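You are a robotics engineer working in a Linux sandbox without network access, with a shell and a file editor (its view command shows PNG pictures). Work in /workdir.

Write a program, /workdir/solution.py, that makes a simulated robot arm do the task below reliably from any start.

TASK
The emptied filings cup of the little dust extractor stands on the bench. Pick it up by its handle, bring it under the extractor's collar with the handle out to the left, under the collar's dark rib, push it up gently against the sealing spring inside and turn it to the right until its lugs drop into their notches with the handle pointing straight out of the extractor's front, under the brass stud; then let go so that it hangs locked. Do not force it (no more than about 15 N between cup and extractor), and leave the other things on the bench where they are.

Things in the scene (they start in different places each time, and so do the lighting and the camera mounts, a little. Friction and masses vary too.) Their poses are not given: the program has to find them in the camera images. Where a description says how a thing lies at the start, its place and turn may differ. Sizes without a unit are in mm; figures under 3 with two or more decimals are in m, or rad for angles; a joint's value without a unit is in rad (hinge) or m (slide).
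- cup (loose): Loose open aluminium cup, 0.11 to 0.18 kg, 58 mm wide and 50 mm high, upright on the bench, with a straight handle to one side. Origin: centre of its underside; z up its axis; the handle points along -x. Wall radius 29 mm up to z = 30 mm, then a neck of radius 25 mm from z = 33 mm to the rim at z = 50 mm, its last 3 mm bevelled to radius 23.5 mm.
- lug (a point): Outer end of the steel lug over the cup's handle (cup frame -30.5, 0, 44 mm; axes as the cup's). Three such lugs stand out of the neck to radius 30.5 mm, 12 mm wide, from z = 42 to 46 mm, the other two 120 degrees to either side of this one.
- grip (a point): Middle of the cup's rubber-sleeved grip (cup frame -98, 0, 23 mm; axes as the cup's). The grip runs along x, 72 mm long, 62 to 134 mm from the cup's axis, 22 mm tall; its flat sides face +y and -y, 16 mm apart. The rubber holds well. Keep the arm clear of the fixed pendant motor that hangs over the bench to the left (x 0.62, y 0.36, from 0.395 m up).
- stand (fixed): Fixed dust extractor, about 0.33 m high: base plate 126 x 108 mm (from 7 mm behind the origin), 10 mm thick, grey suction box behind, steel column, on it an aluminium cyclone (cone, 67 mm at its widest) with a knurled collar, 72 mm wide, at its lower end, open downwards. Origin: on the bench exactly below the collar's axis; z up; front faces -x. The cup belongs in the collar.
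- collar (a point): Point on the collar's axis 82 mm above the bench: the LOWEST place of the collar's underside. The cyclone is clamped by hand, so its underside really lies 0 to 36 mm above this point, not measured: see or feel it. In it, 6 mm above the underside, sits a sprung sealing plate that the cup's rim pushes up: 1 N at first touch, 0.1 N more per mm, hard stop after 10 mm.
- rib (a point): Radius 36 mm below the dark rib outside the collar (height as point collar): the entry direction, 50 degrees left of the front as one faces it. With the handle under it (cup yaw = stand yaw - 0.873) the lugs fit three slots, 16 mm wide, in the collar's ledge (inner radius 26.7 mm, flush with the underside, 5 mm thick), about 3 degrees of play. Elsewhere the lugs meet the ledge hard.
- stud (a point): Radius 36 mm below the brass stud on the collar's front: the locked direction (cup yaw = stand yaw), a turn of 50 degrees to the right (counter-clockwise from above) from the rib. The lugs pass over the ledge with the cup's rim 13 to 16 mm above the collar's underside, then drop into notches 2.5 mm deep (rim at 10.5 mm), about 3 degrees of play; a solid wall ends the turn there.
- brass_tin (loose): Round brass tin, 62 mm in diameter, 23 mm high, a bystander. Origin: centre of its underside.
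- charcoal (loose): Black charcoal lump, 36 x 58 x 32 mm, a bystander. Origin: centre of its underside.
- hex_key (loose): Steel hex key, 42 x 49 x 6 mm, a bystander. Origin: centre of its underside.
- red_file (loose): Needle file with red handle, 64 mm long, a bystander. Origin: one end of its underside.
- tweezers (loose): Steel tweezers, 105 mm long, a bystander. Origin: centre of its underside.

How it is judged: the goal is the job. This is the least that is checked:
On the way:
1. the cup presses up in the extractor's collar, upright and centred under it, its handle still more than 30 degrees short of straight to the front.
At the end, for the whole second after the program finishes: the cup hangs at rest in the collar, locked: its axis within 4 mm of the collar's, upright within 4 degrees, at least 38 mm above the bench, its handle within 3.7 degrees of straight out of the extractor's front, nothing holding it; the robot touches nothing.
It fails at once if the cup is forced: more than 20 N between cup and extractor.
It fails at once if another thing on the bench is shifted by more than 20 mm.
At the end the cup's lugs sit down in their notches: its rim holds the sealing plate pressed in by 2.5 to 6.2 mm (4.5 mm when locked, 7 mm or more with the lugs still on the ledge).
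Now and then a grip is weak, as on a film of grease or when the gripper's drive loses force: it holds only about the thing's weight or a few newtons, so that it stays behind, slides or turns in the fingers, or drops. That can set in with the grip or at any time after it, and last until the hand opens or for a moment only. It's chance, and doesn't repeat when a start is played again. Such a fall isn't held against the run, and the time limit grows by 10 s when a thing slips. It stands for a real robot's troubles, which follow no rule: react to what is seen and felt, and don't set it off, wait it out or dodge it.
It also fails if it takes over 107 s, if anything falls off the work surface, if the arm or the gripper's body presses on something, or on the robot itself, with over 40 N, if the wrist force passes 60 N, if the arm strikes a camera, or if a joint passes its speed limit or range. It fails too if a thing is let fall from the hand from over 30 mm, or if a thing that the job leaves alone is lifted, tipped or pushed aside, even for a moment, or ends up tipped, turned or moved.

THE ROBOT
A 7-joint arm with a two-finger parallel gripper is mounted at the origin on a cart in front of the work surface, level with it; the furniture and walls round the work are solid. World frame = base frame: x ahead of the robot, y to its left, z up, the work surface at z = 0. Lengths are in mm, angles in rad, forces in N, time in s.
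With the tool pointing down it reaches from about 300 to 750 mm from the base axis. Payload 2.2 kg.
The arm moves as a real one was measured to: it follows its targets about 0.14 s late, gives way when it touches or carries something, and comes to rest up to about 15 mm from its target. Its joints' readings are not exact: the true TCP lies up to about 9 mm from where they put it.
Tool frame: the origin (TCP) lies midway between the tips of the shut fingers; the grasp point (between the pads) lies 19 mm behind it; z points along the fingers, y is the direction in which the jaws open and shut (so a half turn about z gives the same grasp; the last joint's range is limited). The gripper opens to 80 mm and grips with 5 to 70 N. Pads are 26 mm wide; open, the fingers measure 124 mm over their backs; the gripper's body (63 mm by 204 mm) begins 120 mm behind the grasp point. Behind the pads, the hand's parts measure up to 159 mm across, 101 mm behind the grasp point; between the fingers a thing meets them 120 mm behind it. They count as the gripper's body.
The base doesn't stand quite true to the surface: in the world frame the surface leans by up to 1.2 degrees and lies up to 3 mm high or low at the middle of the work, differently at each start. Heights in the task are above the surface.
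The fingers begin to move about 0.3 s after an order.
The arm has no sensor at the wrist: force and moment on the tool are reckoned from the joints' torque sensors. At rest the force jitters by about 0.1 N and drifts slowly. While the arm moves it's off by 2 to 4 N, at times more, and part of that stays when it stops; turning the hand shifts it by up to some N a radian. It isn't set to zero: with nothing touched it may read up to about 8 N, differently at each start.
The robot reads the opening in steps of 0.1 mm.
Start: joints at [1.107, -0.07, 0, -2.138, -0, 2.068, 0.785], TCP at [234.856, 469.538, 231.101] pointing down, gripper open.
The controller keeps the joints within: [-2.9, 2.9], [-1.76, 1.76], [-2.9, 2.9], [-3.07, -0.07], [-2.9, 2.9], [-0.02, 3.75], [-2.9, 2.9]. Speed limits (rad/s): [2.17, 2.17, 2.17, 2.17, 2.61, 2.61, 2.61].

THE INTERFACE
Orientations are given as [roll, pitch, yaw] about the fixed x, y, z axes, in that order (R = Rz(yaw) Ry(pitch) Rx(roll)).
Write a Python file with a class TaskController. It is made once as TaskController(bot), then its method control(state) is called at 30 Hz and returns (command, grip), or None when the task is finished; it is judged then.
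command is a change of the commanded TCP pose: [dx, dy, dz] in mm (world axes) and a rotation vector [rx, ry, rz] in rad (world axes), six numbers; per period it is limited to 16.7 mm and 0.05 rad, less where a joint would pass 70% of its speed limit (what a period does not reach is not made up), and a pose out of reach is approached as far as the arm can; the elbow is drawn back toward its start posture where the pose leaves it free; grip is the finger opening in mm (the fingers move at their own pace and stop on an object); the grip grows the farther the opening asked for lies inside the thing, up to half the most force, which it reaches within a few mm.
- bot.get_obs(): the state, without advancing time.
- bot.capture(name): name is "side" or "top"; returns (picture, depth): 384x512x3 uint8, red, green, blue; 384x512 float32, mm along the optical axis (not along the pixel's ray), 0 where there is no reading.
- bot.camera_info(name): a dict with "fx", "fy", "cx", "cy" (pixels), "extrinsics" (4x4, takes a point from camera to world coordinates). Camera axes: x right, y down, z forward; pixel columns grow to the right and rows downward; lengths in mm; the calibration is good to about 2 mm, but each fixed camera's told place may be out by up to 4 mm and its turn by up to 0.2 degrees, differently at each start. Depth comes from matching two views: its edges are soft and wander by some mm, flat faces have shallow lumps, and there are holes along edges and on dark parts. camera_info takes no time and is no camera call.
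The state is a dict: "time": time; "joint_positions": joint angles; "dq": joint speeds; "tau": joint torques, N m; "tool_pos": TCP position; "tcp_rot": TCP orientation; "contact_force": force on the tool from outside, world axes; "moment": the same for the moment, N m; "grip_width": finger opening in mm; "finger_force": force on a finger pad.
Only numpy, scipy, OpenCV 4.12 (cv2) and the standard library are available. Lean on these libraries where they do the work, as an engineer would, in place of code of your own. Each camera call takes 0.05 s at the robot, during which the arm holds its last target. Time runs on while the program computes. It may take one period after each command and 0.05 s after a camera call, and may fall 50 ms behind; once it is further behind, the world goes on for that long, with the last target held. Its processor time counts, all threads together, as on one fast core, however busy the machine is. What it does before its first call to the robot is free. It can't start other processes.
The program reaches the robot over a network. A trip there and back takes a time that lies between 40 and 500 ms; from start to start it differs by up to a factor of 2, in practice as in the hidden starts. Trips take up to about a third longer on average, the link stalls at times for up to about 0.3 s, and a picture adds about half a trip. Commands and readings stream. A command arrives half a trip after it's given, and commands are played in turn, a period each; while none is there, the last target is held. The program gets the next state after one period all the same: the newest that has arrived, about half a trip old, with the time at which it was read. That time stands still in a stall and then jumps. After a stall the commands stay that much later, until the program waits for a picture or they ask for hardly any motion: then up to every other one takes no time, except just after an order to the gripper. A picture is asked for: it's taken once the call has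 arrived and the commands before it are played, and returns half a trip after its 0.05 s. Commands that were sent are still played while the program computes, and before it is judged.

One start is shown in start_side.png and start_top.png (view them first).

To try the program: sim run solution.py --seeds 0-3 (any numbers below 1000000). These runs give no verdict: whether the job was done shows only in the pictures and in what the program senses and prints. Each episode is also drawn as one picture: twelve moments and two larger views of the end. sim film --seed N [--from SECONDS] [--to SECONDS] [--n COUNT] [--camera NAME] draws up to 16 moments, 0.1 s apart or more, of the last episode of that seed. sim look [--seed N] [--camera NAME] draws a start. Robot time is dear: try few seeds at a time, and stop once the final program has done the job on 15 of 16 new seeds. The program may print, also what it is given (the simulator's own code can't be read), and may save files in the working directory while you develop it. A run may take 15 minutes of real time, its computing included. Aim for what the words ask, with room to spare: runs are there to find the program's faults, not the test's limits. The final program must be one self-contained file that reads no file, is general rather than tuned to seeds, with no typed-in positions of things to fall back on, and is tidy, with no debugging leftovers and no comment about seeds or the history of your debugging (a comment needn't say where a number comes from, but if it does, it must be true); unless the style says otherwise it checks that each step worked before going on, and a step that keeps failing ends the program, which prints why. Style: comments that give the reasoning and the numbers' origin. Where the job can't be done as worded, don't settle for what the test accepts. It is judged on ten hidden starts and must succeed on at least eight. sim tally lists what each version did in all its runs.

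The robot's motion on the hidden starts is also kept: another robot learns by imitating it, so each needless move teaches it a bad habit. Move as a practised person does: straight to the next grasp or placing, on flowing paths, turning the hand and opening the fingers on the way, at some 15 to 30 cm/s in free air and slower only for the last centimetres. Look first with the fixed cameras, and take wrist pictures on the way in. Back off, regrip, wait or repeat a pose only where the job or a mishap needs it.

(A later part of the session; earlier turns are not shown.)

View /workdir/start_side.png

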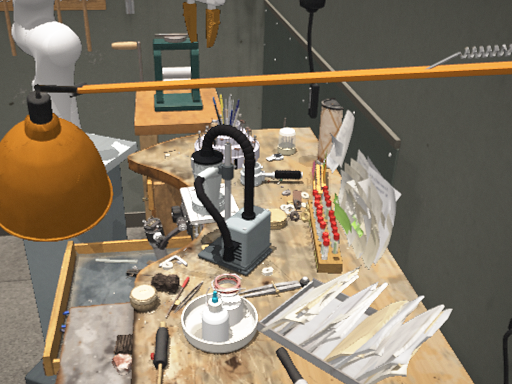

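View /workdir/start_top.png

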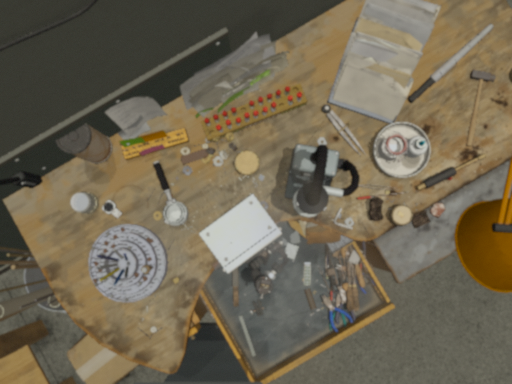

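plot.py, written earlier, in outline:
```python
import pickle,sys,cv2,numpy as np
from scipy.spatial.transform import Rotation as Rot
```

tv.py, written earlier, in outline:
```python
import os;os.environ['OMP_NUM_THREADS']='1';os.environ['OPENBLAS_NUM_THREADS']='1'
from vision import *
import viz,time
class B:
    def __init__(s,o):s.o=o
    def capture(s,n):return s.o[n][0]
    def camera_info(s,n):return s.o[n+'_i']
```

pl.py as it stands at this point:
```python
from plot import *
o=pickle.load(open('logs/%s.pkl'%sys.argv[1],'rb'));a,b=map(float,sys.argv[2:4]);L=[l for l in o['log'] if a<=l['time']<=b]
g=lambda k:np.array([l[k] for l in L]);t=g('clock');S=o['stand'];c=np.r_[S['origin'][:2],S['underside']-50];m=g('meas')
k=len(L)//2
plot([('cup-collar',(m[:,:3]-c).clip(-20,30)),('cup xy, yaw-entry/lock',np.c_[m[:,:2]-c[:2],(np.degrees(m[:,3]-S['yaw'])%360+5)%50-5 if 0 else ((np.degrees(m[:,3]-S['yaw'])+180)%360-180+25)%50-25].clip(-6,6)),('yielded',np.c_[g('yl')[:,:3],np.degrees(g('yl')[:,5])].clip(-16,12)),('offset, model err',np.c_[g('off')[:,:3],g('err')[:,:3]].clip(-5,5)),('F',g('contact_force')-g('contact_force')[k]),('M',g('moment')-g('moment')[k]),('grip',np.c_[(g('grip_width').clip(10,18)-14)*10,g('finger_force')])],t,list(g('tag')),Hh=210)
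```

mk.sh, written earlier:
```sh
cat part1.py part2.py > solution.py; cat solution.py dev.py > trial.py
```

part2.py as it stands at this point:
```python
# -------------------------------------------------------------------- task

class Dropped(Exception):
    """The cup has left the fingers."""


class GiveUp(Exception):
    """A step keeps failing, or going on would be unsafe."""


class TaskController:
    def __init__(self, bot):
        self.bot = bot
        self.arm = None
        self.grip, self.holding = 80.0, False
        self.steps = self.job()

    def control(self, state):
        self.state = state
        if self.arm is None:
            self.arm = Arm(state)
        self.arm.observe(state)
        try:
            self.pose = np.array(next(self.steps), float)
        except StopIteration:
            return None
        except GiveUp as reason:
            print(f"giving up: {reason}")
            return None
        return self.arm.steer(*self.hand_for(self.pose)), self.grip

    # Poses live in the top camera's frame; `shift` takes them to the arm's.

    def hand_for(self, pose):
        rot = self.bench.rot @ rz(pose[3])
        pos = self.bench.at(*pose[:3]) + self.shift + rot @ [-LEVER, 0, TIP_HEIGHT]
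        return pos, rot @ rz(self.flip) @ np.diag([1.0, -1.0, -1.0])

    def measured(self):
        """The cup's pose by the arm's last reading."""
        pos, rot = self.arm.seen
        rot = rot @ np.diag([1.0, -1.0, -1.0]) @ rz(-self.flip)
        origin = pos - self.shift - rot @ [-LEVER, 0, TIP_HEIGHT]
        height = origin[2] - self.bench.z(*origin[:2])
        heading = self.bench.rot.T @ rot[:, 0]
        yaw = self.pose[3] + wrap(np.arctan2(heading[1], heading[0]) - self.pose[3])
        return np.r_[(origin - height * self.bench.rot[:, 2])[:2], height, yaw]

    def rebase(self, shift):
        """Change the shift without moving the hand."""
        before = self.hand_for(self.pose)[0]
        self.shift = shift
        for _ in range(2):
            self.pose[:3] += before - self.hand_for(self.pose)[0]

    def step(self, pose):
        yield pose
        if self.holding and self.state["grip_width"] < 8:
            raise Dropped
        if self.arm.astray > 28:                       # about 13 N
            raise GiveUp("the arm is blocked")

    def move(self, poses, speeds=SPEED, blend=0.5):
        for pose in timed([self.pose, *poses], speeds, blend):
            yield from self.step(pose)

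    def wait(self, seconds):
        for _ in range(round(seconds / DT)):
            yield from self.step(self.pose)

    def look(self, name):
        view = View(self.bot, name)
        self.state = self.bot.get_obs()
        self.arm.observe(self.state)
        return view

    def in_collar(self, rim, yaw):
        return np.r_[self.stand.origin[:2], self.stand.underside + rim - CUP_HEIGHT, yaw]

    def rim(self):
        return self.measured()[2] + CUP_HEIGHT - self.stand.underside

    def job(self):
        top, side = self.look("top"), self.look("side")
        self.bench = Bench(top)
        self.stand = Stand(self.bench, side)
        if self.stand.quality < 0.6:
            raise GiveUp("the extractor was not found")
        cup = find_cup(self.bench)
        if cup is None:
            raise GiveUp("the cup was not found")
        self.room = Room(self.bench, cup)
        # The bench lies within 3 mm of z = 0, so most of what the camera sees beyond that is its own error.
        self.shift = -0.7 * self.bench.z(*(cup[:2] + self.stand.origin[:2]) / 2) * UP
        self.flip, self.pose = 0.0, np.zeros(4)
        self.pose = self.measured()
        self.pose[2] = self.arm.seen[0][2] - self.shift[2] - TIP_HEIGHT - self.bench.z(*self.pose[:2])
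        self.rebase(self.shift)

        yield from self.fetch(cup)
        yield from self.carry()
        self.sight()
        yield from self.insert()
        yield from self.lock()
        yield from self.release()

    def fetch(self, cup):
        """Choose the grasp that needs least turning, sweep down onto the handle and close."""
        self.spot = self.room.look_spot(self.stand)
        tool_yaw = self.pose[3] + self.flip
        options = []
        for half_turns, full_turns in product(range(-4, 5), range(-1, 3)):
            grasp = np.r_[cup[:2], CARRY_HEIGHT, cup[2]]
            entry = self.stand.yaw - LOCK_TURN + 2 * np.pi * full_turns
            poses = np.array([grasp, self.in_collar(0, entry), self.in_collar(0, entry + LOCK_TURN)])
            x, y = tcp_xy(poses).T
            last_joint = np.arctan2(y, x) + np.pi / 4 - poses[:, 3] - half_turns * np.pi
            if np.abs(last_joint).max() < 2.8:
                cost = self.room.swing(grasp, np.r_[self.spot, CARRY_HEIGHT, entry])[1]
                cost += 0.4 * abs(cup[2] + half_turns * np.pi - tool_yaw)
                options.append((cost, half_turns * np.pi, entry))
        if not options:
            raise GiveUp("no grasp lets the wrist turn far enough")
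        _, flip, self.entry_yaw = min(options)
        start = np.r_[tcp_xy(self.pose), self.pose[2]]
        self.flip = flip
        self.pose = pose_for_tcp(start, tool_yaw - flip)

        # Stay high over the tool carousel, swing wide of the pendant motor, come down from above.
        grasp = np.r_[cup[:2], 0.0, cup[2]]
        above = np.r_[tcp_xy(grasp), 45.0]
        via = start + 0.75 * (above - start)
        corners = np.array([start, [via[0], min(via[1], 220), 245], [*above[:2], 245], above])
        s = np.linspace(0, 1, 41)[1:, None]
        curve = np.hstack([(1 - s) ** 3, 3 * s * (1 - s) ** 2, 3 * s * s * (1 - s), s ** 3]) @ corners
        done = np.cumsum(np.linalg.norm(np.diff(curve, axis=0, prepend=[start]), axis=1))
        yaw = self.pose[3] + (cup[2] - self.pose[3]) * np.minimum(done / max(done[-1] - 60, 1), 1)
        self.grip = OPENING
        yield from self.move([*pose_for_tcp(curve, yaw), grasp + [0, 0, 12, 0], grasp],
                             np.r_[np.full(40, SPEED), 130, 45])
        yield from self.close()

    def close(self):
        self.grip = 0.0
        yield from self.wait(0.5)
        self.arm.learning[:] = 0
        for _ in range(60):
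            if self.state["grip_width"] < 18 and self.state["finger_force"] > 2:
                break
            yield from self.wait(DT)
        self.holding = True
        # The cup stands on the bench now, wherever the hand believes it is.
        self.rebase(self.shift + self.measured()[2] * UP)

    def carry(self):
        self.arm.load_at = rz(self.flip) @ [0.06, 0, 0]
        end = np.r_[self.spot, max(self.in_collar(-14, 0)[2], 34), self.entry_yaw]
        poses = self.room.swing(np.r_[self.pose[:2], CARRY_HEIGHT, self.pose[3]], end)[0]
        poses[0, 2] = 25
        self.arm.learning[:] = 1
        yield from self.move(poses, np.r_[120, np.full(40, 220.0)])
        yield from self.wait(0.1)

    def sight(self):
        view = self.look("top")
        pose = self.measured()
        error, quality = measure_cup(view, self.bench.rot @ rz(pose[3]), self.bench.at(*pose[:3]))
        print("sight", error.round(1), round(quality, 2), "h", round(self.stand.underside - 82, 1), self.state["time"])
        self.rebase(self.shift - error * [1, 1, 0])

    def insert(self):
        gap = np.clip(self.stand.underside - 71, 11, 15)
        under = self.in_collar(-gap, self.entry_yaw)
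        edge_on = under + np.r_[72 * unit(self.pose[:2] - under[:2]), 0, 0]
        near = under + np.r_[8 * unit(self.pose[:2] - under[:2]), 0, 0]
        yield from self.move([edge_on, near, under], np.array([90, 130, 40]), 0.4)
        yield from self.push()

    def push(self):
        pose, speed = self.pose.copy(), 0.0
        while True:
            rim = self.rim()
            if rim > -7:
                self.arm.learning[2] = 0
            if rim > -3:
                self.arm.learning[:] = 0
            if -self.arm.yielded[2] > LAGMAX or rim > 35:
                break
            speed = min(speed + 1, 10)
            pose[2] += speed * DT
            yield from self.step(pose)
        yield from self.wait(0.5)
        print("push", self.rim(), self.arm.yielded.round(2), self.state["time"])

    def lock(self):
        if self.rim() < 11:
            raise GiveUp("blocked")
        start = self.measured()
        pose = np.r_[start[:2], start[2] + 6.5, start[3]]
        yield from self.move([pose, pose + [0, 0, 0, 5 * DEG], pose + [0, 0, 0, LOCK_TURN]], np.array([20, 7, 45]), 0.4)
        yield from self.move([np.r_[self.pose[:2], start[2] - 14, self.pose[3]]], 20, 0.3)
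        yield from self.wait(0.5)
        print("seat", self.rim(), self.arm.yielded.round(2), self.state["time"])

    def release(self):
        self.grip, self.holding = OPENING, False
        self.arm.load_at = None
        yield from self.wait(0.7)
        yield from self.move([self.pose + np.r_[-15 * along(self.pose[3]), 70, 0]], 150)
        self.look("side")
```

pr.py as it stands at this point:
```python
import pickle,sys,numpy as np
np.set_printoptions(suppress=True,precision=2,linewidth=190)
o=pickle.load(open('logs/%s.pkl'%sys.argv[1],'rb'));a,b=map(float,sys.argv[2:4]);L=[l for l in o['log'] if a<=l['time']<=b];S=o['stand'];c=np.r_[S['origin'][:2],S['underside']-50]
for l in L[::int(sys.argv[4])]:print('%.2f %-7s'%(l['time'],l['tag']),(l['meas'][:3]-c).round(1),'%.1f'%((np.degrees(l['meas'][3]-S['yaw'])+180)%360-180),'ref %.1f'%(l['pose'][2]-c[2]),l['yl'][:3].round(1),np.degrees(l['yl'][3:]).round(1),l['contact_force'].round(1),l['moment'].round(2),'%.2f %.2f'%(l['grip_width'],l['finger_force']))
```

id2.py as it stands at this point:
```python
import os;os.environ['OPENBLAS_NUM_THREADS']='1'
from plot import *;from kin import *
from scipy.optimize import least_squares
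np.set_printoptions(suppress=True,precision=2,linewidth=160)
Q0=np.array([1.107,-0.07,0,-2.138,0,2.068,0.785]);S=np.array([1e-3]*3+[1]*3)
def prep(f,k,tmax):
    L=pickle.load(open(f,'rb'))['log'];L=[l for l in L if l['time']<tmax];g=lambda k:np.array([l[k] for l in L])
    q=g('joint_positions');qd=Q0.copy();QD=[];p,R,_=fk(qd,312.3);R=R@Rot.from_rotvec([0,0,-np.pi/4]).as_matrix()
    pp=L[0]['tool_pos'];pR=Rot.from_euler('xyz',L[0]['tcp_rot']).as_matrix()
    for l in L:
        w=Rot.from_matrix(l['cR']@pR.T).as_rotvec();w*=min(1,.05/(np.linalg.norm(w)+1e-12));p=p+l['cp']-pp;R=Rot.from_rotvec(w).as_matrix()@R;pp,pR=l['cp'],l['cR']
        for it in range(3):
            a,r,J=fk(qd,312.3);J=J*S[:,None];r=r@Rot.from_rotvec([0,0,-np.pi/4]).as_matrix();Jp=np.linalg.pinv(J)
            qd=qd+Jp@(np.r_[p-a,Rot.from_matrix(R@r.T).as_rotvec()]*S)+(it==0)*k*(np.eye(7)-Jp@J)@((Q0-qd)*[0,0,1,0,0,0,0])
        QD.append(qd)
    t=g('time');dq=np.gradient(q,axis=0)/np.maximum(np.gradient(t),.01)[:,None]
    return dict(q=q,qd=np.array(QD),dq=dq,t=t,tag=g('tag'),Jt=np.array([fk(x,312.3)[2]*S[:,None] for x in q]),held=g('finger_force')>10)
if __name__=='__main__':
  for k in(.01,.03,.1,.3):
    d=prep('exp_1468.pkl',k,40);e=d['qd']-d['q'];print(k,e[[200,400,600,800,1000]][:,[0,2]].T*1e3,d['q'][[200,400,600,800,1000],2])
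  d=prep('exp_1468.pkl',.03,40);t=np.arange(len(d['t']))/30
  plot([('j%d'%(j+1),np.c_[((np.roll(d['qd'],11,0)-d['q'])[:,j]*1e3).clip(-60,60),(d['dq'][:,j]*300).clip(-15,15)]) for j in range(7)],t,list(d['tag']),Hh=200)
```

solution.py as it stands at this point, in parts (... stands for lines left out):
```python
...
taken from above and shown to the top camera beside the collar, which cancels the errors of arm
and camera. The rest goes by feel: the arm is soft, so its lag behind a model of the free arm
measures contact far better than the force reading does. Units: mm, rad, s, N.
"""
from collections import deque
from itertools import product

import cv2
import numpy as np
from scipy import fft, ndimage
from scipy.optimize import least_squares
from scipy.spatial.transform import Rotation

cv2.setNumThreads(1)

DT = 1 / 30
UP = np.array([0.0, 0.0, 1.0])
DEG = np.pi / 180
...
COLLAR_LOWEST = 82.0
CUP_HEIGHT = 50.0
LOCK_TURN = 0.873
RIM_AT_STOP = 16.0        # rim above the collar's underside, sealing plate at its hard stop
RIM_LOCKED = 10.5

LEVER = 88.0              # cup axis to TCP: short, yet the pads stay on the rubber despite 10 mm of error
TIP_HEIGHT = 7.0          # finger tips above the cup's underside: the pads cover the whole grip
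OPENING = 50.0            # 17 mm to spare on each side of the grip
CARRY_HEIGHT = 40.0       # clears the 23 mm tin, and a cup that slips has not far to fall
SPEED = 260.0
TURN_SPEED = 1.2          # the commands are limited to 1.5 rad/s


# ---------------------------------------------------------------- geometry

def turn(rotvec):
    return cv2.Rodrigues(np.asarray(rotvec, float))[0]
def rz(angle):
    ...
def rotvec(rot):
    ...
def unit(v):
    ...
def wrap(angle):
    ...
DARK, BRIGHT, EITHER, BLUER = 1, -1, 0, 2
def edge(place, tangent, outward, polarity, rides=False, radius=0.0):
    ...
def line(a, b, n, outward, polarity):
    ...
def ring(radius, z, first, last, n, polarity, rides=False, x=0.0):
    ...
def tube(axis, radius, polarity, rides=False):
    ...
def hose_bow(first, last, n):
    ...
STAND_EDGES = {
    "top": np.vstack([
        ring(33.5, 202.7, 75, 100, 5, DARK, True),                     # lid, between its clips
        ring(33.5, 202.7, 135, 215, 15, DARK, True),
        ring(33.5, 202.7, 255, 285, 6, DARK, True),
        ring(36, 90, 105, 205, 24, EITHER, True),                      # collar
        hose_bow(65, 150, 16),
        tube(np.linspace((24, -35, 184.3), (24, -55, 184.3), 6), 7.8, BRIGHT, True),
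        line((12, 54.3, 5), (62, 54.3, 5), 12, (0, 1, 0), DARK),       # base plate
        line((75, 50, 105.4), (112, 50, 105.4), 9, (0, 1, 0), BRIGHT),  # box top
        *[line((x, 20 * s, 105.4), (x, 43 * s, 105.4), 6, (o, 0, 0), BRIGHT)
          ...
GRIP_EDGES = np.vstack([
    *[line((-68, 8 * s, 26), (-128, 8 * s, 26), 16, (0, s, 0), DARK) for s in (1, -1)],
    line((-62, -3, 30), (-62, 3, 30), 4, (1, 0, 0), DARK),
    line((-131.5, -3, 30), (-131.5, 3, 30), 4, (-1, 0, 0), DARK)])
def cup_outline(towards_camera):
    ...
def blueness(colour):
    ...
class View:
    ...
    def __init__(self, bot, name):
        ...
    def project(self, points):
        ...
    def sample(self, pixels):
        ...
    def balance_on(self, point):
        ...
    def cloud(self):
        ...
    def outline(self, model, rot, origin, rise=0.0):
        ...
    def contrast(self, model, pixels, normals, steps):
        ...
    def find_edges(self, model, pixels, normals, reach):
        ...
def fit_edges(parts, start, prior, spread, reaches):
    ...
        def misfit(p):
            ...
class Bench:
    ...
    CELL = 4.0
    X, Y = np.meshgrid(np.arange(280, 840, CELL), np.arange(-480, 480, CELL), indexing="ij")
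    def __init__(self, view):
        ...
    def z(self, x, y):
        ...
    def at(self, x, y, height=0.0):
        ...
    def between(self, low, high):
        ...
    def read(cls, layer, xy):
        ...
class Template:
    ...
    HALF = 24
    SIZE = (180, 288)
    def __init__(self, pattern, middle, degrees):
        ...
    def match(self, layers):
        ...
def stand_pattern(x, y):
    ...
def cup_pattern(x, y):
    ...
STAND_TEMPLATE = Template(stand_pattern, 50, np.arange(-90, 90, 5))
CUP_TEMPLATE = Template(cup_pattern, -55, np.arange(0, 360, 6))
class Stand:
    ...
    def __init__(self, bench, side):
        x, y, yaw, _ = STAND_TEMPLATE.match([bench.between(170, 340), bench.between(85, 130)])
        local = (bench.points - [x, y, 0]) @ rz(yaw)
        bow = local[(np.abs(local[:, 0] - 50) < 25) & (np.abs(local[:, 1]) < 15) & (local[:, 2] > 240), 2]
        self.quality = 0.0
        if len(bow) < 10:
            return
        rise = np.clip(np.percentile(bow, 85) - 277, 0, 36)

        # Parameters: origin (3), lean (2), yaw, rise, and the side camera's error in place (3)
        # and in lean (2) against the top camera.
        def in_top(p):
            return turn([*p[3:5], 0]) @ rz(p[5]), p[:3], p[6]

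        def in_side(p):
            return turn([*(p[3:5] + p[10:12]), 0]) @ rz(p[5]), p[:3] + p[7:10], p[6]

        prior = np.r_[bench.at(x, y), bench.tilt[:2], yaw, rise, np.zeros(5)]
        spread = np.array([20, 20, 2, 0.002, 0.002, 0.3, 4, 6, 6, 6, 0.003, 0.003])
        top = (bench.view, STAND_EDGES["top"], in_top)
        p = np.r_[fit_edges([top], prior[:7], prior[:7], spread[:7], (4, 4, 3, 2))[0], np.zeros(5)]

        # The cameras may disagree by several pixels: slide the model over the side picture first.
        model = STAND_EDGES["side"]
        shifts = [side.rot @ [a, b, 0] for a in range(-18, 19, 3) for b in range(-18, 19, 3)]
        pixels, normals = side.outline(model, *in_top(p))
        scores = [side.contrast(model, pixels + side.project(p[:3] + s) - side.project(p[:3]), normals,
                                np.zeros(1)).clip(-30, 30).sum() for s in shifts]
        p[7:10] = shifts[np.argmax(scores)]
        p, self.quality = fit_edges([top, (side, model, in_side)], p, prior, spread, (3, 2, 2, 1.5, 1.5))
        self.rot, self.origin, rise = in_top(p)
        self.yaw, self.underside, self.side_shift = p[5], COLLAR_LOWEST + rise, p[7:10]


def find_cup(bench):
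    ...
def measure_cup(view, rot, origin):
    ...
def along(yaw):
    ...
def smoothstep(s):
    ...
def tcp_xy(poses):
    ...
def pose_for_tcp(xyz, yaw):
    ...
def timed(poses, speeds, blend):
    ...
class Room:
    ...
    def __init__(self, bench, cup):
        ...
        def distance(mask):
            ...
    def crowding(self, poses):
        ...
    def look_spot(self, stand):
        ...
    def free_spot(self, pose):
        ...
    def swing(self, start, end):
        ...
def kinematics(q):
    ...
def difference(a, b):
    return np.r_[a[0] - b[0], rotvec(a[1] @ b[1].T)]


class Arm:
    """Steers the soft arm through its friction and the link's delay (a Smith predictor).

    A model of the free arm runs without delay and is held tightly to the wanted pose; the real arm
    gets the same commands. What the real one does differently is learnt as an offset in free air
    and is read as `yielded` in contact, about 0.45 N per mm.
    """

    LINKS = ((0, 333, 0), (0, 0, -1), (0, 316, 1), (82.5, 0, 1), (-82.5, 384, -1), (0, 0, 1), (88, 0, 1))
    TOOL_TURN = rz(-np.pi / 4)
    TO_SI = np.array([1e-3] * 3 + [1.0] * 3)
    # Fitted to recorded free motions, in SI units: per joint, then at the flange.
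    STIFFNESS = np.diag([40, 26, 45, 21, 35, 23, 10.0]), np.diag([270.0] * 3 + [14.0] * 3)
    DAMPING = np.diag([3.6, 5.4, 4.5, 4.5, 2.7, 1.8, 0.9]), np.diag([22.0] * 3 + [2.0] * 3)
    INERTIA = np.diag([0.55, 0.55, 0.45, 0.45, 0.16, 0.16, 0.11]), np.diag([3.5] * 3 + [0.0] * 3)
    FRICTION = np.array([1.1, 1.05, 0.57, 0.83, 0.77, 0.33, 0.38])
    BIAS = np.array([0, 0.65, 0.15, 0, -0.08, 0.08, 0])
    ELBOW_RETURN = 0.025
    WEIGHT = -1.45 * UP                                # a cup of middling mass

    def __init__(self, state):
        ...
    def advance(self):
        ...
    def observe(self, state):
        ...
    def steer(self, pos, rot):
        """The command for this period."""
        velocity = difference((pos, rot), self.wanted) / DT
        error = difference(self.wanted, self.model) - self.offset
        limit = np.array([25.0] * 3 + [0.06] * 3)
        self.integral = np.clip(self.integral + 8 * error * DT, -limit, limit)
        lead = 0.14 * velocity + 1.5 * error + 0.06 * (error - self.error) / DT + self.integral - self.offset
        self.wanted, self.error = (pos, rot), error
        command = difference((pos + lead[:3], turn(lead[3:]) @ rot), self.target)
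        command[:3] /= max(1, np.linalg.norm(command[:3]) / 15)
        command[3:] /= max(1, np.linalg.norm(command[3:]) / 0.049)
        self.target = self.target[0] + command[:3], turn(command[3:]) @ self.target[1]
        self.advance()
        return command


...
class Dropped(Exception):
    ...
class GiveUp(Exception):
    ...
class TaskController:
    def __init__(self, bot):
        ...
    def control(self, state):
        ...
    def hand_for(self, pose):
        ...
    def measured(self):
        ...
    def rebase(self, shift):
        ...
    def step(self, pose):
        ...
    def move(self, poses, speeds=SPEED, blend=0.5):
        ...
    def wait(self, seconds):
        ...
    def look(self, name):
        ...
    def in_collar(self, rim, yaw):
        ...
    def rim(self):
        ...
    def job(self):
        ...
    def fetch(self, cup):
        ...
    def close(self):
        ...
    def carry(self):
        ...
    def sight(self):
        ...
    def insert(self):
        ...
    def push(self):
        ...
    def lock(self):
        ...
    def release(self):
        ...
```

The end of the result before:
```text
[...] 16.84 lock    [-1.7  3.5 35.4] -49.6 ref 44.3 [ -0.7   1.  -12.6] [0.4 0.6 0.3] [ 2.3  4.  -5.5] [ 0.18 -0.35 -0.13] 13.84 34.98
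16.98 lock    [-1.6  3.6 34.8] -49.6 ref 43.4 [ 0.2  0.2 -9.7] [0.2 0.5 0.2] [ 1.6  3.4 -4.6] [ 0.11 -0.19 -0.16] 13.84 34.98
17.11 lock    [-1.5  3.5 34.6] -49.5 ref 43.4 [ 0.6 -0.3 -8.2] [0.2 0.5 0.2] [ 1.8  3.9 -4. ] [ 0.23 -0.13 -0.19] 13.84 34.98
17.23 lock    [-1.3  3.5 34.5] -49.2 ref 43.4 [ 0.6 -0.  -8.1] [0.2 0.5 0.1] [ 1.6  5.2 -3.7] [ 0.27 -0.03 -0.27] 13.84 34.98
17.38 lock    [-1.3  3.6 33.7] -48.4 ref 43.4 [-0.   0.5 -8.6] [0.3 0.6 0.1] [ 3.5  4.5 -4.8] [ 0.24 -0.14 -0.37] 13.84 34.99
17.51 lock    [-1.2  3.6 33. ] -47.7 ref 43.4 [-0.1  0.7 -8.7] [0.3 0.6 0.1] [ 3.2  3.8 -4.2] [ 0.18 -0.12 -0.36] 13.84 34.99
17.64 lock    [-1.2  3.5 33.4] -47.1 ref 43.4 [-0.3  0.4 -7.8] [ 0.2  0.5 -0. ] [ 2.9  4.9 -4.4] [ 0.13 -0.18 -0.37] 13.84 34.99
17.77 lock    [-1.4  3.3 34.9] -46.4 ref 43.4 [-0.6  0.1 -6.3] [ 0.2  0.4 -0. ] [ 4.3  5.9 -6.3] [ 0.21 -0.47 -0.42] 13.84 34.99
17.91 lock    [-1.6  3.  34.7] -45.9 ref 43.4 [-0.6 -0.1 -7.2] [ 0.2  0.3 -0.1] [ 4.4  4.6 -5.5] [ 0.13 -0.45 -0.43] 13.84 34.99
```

```bash
cd /workdir; python3 - <<'E'
s=open('part2.py').read()
a=s.index("    def hand_for");b=s.index("    def rebase")
s=s[:a]+'''    def grasp(self):
        """The hand's place and rotation in the cup's frame."""
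        tip = turn([0, -self.lean * PRE_TILT, 0])
        pos = 30 * UP + tip @ [-LEVER, 0, TIP_HEIGHT - 30] + self.lean * SAG * UP
        return pos, tip @ rz(self.flip) @ np.diag([1.0, -1.0, -1.0])

    def hand_for(self, pose):
        pos, rot = self.grasp()
        frame = self.bench.rot @ rz(pose[3])
        return self.bench.at(*pose[:3]) + self.shift + frame @ pos, frame @ rot

    def measured(self):
        """The cup's pose by the arm's last reading."""
        pos, rot = self.grasp()
        frame = self.arm.seen[1] @ rot.T
        origin = self.arm.seen[0] - self.shift - frame @ (pos - 40 * UP) - 40 * self.bench.rot[:, 2]
        height = origin[2] - self.bench.z(*origin[:2])
        heading = self.bench.rot.T @ frame[:, 0]
        yaw = self.pose[3] + wrap(np.arctan2(heading[1], heading[0]) - self.pose[3])
        return np.r_[(origin - height * self.bench.rot[:, 2])[:2], height, yaw]

'''+s[b:]
s=s.replace('''    def move(self, poses, speeds=SPEED, blend=0.5):
        for pose in timed([self.pose, *poses], speeds, blend):
''','''    def move(self, poses, speeds=SPEED, blend=0.5, lean=None):
        path, first = timed([self.pose, *poses], speeds, blend), self.lean
        for i, pose in enumerate(path):
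            if lean is not None:
                self.lean = first + (lean - first) * smoothstep((i + 1) / (0.8 * len(path)))
''').replace("self.flip, self.pose = 0.0, np.zeros(4)","self.flip, self.lean, self.pose = 0.0, 0.0, np.zeros(4)")
s=s.replace("np.r_[120, np.full(40, 220.0)])","np.r_[120, np.full(40, 220.0)], lean=1)")
s=s.replace("""        yield from self.wait(0.5)
        print("push\"""","""        yield from self.wait(0.4)
        self.look("side")
        print("push\"""")
a=s.index("    def lock");b=s.index("    def release")
s=s[:a]+'''    def lock(self):
        if self.rim() < 13:
            raise GiveUp("blocked")
        start = self.measured()
        pose = np.r_[self.pose[:2], start[2] + 4.5, start[3]]
        yield from self.move([pose, pose + [0, 0, 0, 5 * DEG], pose + [0, 0, 0, LOCK_TURN]], np.array([20, 9, 55]), 0.4)
        yield from self.move([self.pose - [0, 0, 22, 0]], 25, 0.3, lean=0)
        yield from self.wait(0.4)
        print("seat", self.rim(), self.arm.yielded.round(2), self.state["time"])

'''+s[b:]
open('part2.py','w').write(s)
s=open('part1.py').read()
s=s.replace("SPEED = 260.0\n","SAG = 2.8\nPRE_TILT = 4 * DEG\nSPEED = 260.0\n").replace("import cv2\n","import cv2\n",1)
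open('part1.py','w').write(s)
E
echo 'np.set_printoptions(suppress=True)' >> dev.py
sh mk.sh; echo "LAGMAX=4.6" >> trial.py; sim run trial.py --seeds 3-8
```

```text
seed 3: ran (14.41 s, 0.76 s of it while the program computed)
  peaks (forces smoothed over 0.04 s; joint_speed as a share of its limit): {'wrist_N': 4.62, 'joint_speed': 0.49}
  printed:
    cup at (598, 128), yaw 83 deg, match 0.86, fit 1.00
    sight [-3.3 -0.4 -0.3] 0.93 h 4.6 8.375
    push 0.3667954026175124 [-2.03  0.59 -5.47  0.    0.01  0.  ] 12.9917
    giving up: blocked
    logs/1722.pkl cpu [0.0012 0.0178 0.7665] delay 0.133
seed 4: ran (21.67 s, 0.41 s of it while the program computed)
  peaks (forces smoothed over 0.04 s; joint_speed as a share of its limit): {'wrist_N': 5.51, 'joint_speed': 0.4}
  printed:
    cup at (639, 60), yaw 286 deg, match 0.84, fit 0.99
    sight [-1.7 -0.  -2.8] 0.95 h 23.4 7.75
    push 17.798131276824705 [-0.46  1.78 -6.51  0.    0.    0.  ] 13.9667
    seat 7.9778626953440295 [-3.51 -2.31  7.42 -0.   -0.   -0.  ] 18.1667
    logs/1724.pkl cpu [0.0016 0.0301 0.8488] delay 0.192
seed 5: ran (16.21 s, 0.78 s of it while the program computed)
  peaks (forces smoothed over 0.04 s; joint_speed as a share of its limit): {'wrist_N': 5.12, 'joint_speed': 0.54}
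  printed:
    cup at (549, 46), yaw 114 deg, match 0.83, fit 0.99
    sight [-4.9  8.9 -2.7] 0.98 h 2.9 9.475
    push 4.305326319209868 [-1.65 -0.09 -5.99  0.    0.    0.  ] 14.3583
    giving up: blocked
    logs/1727.pkl cpu [0.0014 0.0259 0.7052] delay 0.225
seed 6: ran (22.32 s, 0.81 s of it while the program computed)
  peaks (forces smoothed over 0.04 s; joint_speed as a share of its limit): {'wrist_N': 4.98, 'joint_speed': 0.51}
  printed:
    cup at (559, 52), yaw 206 deg, match 0.79, fit 0.98
    sight [ 0.7  5.9 -1.1] 1.0 h 36.1 7.8083
    push 17.500565775903524 [-0.63  1.86 -7.25  0.01  0.01  0.  ] 14.15
    seat 9.36981980035715 [ 0.85  0.85  8.63 -0.   -0.01 -0.  ] 18.4167
    logs/1730.pkl cpu [0.0014 0.0179 0.8165] delay 0.358
seed 7: ran (15.97 s, 0.6 s of it while the program computed)
  peaks (forces smoothed over 0.04 s; joint_speed as a share of its limit): {'wrist_N': 6.37, 'joint_speed': 0.49}
  printed:
    cup at (640, 151), yaw 65 deg, match 0.86, fit 1.00
    sight [-2.6 12.  -1.9] 1.0 h 13.1 9.025
    push 12.852822620578252 [-0.92  0.24 -3.46  0.    0.    0.  ] 14.6167
    giving up: blocked
    logs/1755.pkl cpu [0.0024 0.0234 1.3678] delay 0.233
seed 8: ran (14.44 s, 0.23 s of it while the program computed)
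  peaks (forces smoothed over 0.04 s; joint_speed as a share of its limit): {'wrist_N': 4.72, 'joint_speed': 0.48}
  printed:
    cup at (609, 136), yaw 75 deg, match 0.82, fit 0.98
    sight [-5.  -0.3 -3.5] 0.66 h 35.1 8.8
    push -1.80033809043681 [-1.65 -0.07 -5.37  0.    0.    0.  ] 13.0583
    giving up: blocked
    logs/1758.pkl cpu [0.0025 0.0233 0.681 ] delay 0.208
seed 3 drawn, picture: /workdir/pics/film_29_3.png
seed 4 drawn, picture: /workdir/pics/film_29_4.png
seed 5 drawn, picture: /workdir/pics/film_29_5.png
seed 6 drawn, picture: /workdir/pics/film_29_6.png
seed 7 drawn, picture: /workdir/pics/film_29_7.png
seed 8 drawn, picture: /workdir/pics/film_29_8.png
6 run
```

```bash
cd /workdir; cat > prof.py <<'E'
from plot import *
out=[]
for f in sys.argv[1:]:
    o=pickle.load(open('logs/%s.pkl'%f,'rb'));L=[l for l in o['log'] if l['tag'] in('push','lock','search')];S=o['stand'];c=np.r_[S['origin'][:2],S['underside']-50]
    a=np.full((400,600,3),255,'u1');m=np.array([l['meas'] for l in L]);y=np.array([l['yl'] for l in L]);z=m[:,2]-c[2]
    fx=lambda z:(z+16)*14;fy=lambda v:200-v*20
    for g in range(-15,30,5):cv2.line(a,(int(fx(g)),0),(int(fx(g)),400),(200,)*3);cv2.putText(a,str(g),(int(fx(g)),395),0,.4,0)
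    for g in range(-8,10,2):cv2.line(a,(0,int(fy(g))),(600,int(fy(g))),(200,)*3 if g else 0)
    k=np.array([l['tag']=='push' for l in L])
    for v,col,kk in((-y[:,2],(255,200,200),k|~k),(-y[:,2],(255,0,0),k),(m[:,0]-c[0],(0,0,255),k),(m[:,1]-c[1],(0,160,0),k),((np.degrees(m[:,3]-S['yaw'])+230)%360-180,(200,0,200),k)):
        cv2.polylines(a,[np.c_[fx(z),fy(v)][kk].astype('i4')],False,col,1,cv2.LINE_AA)
    cv2.putText(a,f,(5,20),0,.7,0);out.append(a)
while len(out)%3:out.append(out[0]*0)
cv2.imwrite('p.png',np.vstack([np.hstack(out[i:i+3]) for i in range(0,len(out),3)]))
E
python3 prof.py 1722 1724 1727 1730 1755 1758
cat > sp2.py <<'E'
import pickle,sys
from tv import over
from solution import *
T=[];Sd=[]
for f in sys.argv[1:]:
    o=pickle.load(open('logs/%s.pkl'%f,'rb'));S=o['stand'];V=[]
    for n,d,st,m in o['pics']:
        v=View.__new__(View);v.__dict__.update(d);V.append((v,m))
    b=Bench(V[0][0]);v,m=V[2];R=b.rot@rz(m[3]);og=b.at(*m[:3]);e,q=measure_cup(v,R,og)
    T.append(over(v,cup_outline((v.eye-og)*[1,1,0]@R),(R,og+e*[1,1,0]),25,7))
    v=V[3][0];u,w=v.project(S['origin']+S['side_shift']+[0,0,S['underside']-20]).astype(int)
    a=cv2.resize(v.image[w-25:w+25,u-25:u+25,::-1],None,fx=7,fy=7,interpolation=cv2.INTER_CUBIC).clip(0,255).astype('u1').copy()
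    for x in v.outline(ring(30,S['underside']-34,220,380,14,0),S['rot'],S['origin']+S['side_shift'])[0]:cv2.circle(a,tuple(((x-[u-25,w-25]+.5)*7).astype(int).tolist()),1,(0,0,255),-1)
    Sd.append(a)
cv2.imwrite('t.png',np.vstack([np.hstack(T),np.hstack(Sd)]))
E
python3 sp2.py 1722 1724 1727 1730 1755 1758
```

View /workdir/p.png

View /workdir/t.png

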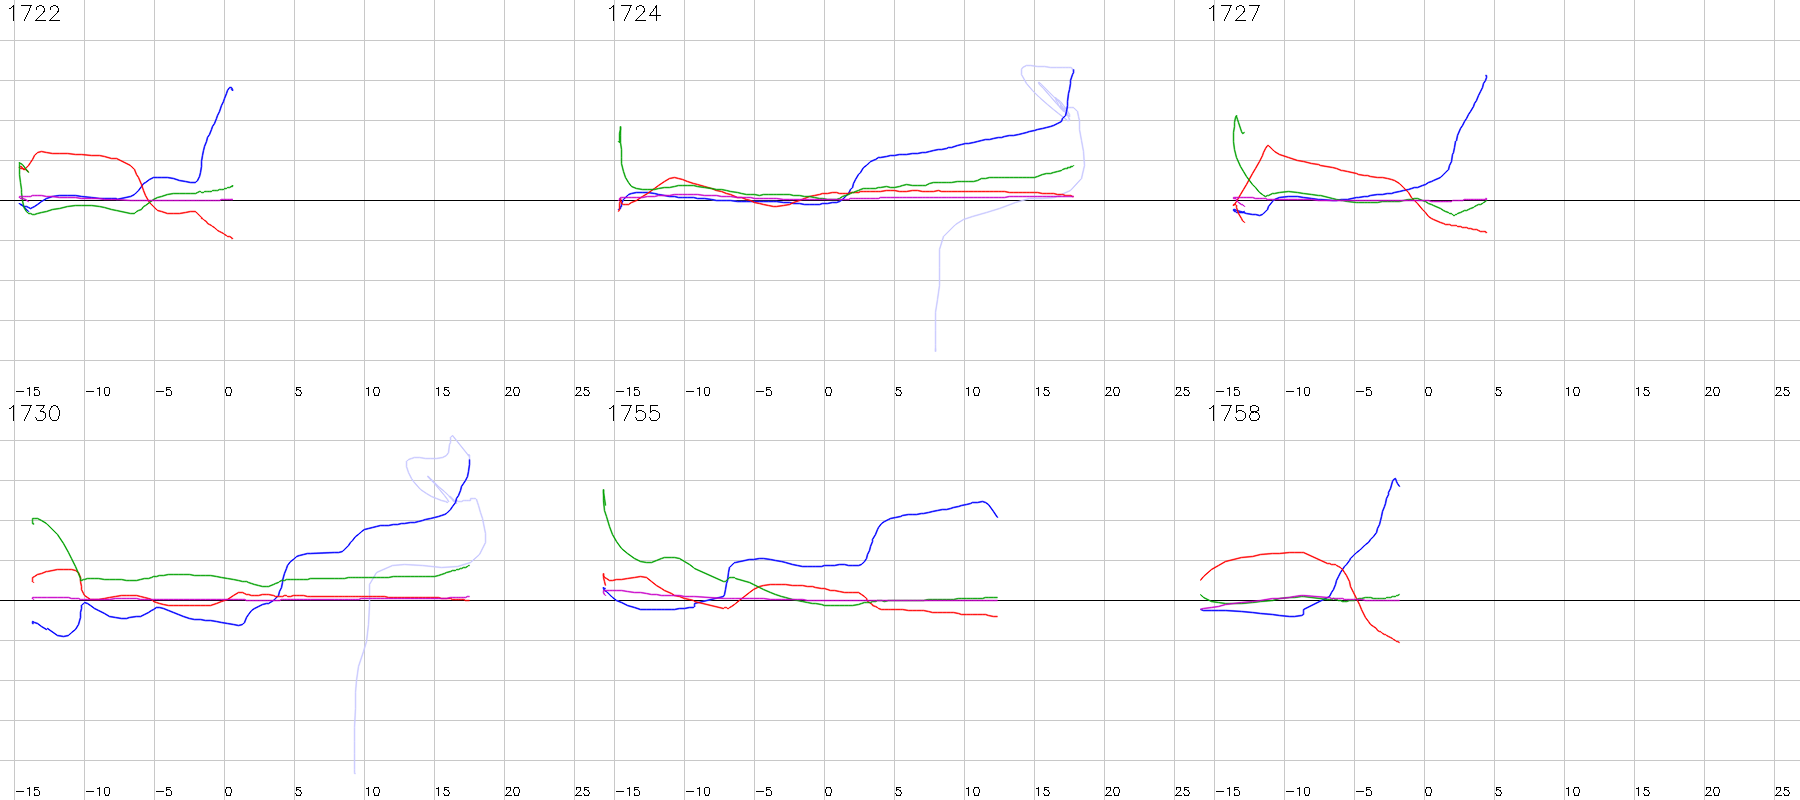

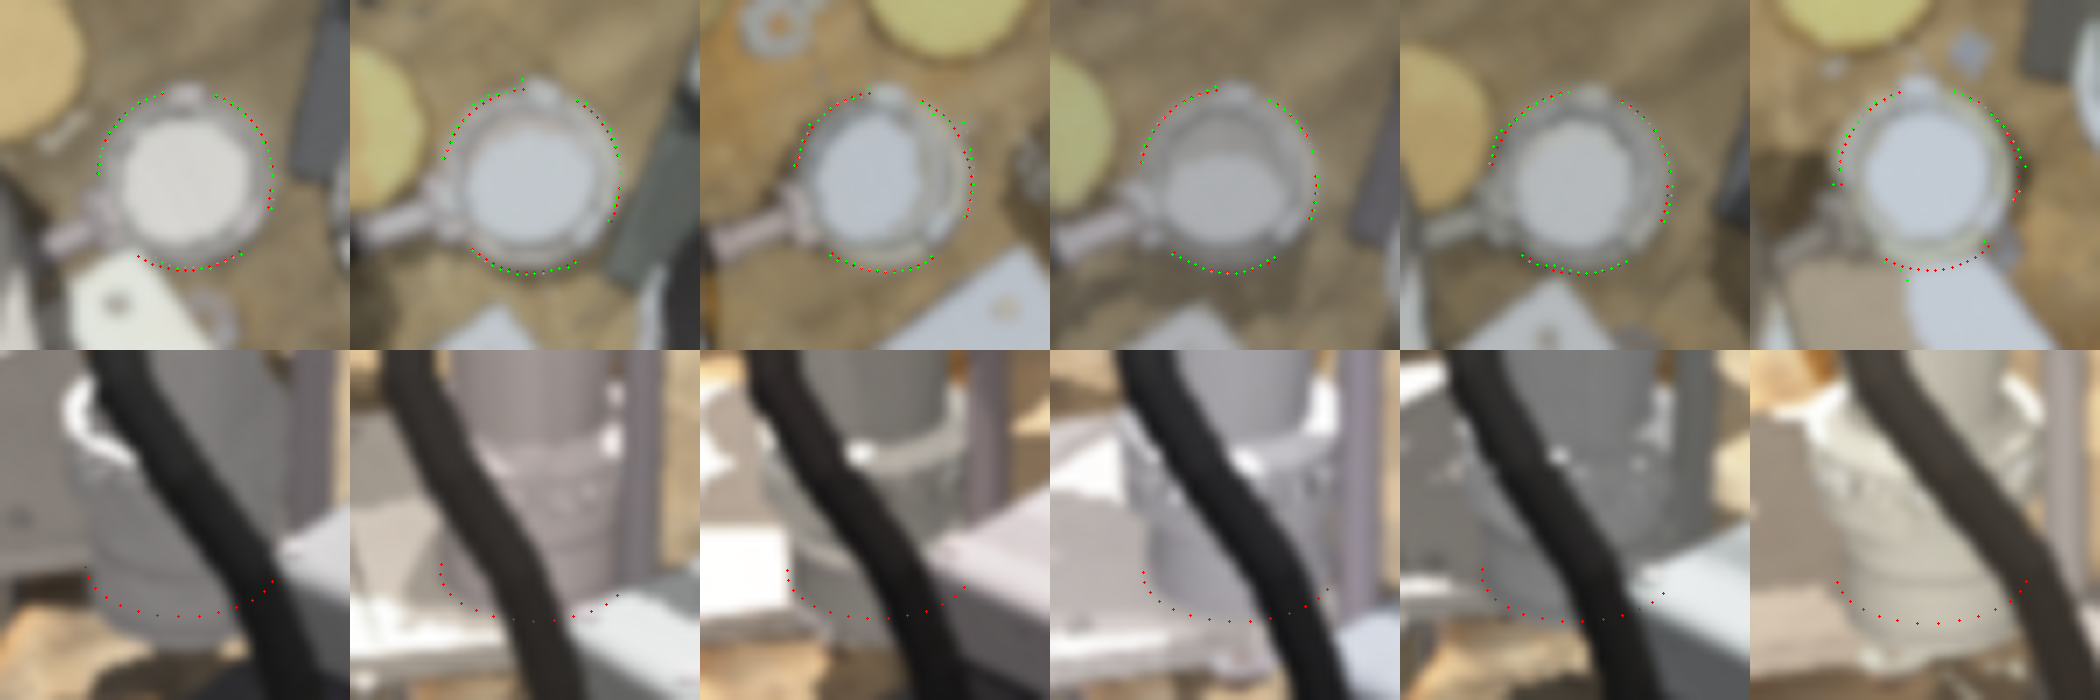

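```bash
cd /workdir; python3 pl.py 1722 7.5 30; cp p.png t.png;  python3 pl.py 1758 8 30
```

View /workdir/t.png

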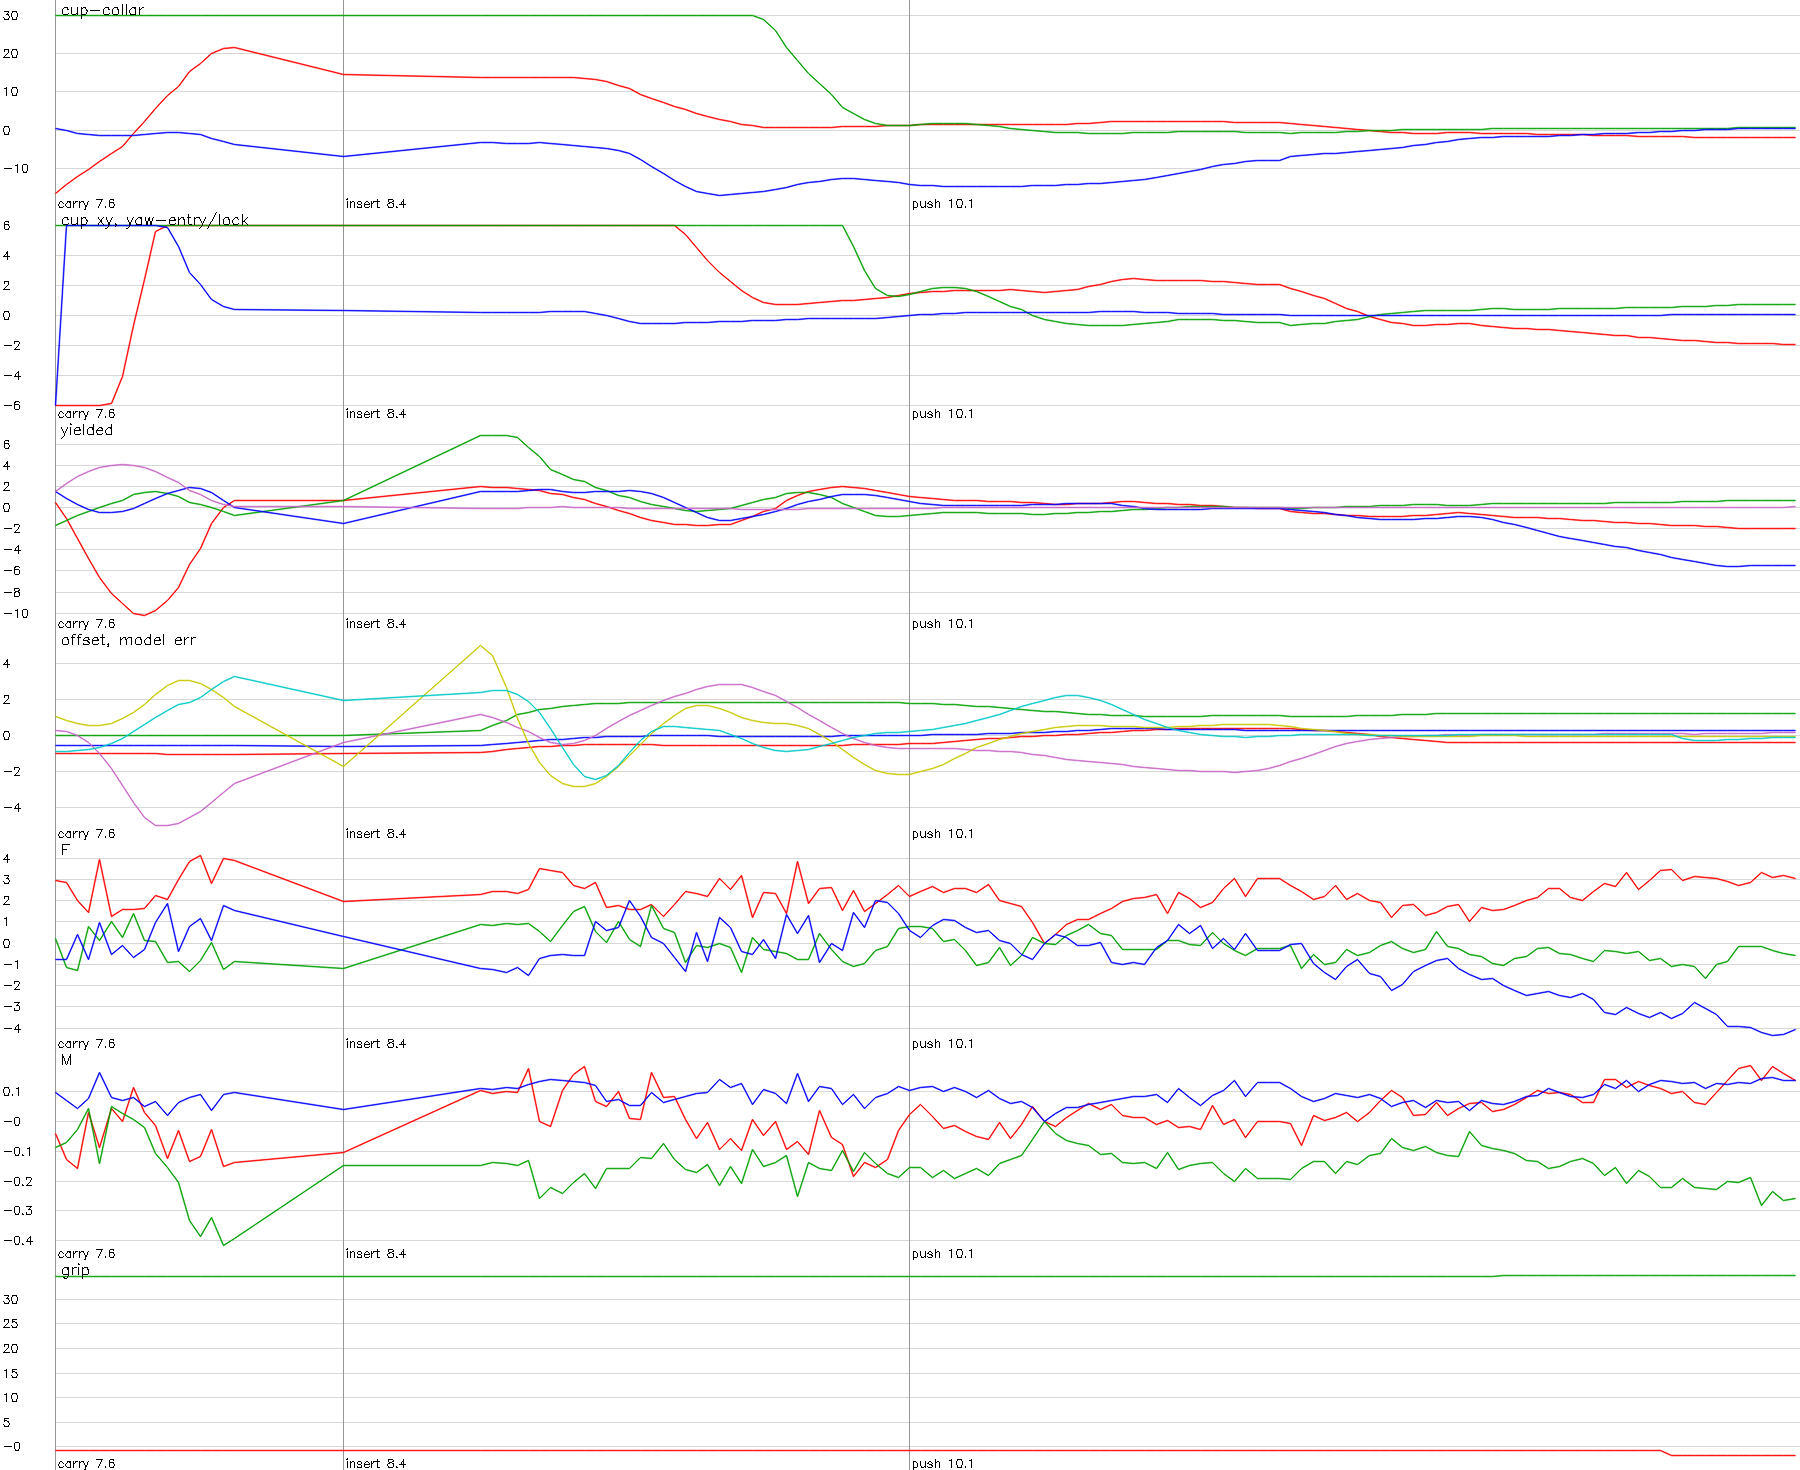

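```bash
cd /workdir; python3 - <<'E'
s=open('part1.py').read()
s=s.replace("self.integral + 8 * error * DT","self.integral + self.GAINS[1] * error * DT").replace("lead = 0.14 * velocity + 1.5 * error + 0.06 * (error - self.error) / DT + self.integral - self.offset","lead = (0.14 * velocity + self.GAINS[0] * error + self.GAINS[2] * (error - self.error) / DT\n                + self.integral - self.offset)")
s=s.replace("    ELBOW_RETURN = 0.025\n","    ELBOW_RETURN = 0.025\n    GAINS = 1.5, 8.0, 0.06\n")
open('part1.py','w').write(s)
E
cat > tune.py <<'E'
import os;os.environ['OPENBLAS_NUM_THREADS']='1'
from part1 import *
import pickle
np.set_printoptions(suppress=True,precision=2)
L=pickle.load(open('logs/1722.pkl','rb'))['log'];st=[l for l in L if l['tag']=='insert'][3]
def run(G,seed):
    rng=np.random.default_rng(seed);Arm.GAINS=G;a=Arm(dict(st,time=0));r=Arm(dict(st,time=0));r.FRICTION=Arm.FRICTION*np.exp(rng.normal(0,.15,7));r.INERTIA=tuple(x*np.exp(rng.normal(0,.3)) for x in Arm.INERTIA);r.DAMPING=tuple(x*np.exp(rng.normal(0,.2)) for x in Arm.DAMPING)
    a.delays=[.23];p0,R=a.model;d=np.array([rng.uniform(-25,25),-90,0])
    P=timed([[0,0,0,0],[*(d*.25+[0,0,-10]),0],[*(d*.92+[0,0,-10]),0],[*(d+[0,0,-10]),0]],np.array([90,130,40]),.4)[:,:3];P=np.vstack([np.zeros((20,3)),P]);n=len(P);P=np.vstack([P,P[-1]+np.outer(np.arange(70)/3,UP)])
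    H=[];E=[];C=[]
    for i,p in enumerate(P):
        H.append((r.model,r.dq.copy()));m,dq=H[max(i-7,0)]
        a.observe(dict(time=i*DT,tool_pos=m[0],tcp_rot=Rotation.from_matrix(m[1]).as_euler('xyz'),dq=dq));C.append(a.steer(p0+p,R));r.target=a.target;r.advance();E.append(difference(r.model,(p0+p,R)))
    E=np.array(E);C=np.array(C)[:,:3];ec=E[:,:3]+np.cross(E[:,3:],[30,-82,40])
    return [np.hypot(*ec[n+k,:2]) for k in(0,10,20,30,45)]+[np.abs(E[20:n,2]).max(),np.abs(np.diff(C,axis=0)).mean(),np.abs(C[n:]).max()]
for G in[(1.5,8,.06),(3,15,.15),(3,25,.2),(5,30,.25),(5,50,.3),(8,60,.4)]:
    print(G,np.mean([run(G,s) for s in range(8)],0))
E
python3 tune.py
```

```text
(1.5, 8, 0.06) [2.58 1.76 1.44 1.07 0.68 2.23 0.1  1.84]
(3, 15, 0.15) [1.41 1.34 0.93 0.72 0.67 1.81 0.14 2.79]
(3, 25, 0.2) [1.21 1.23 0.59 0.89 0.58 1.99 0.16 3.29]
(5, 30, 0.25) [0.98 1.09 0.6  0.79 0.53 1.54 0.84 4.31]
(5, 50, 0.3) [0.87 0.98 0.75 0.54 0.6  1.47 1.38 4.87]
(8, 60, 0.4) [0.82 0.72 0.72 0.47 0.6  1.19 4.02 9.32]
```

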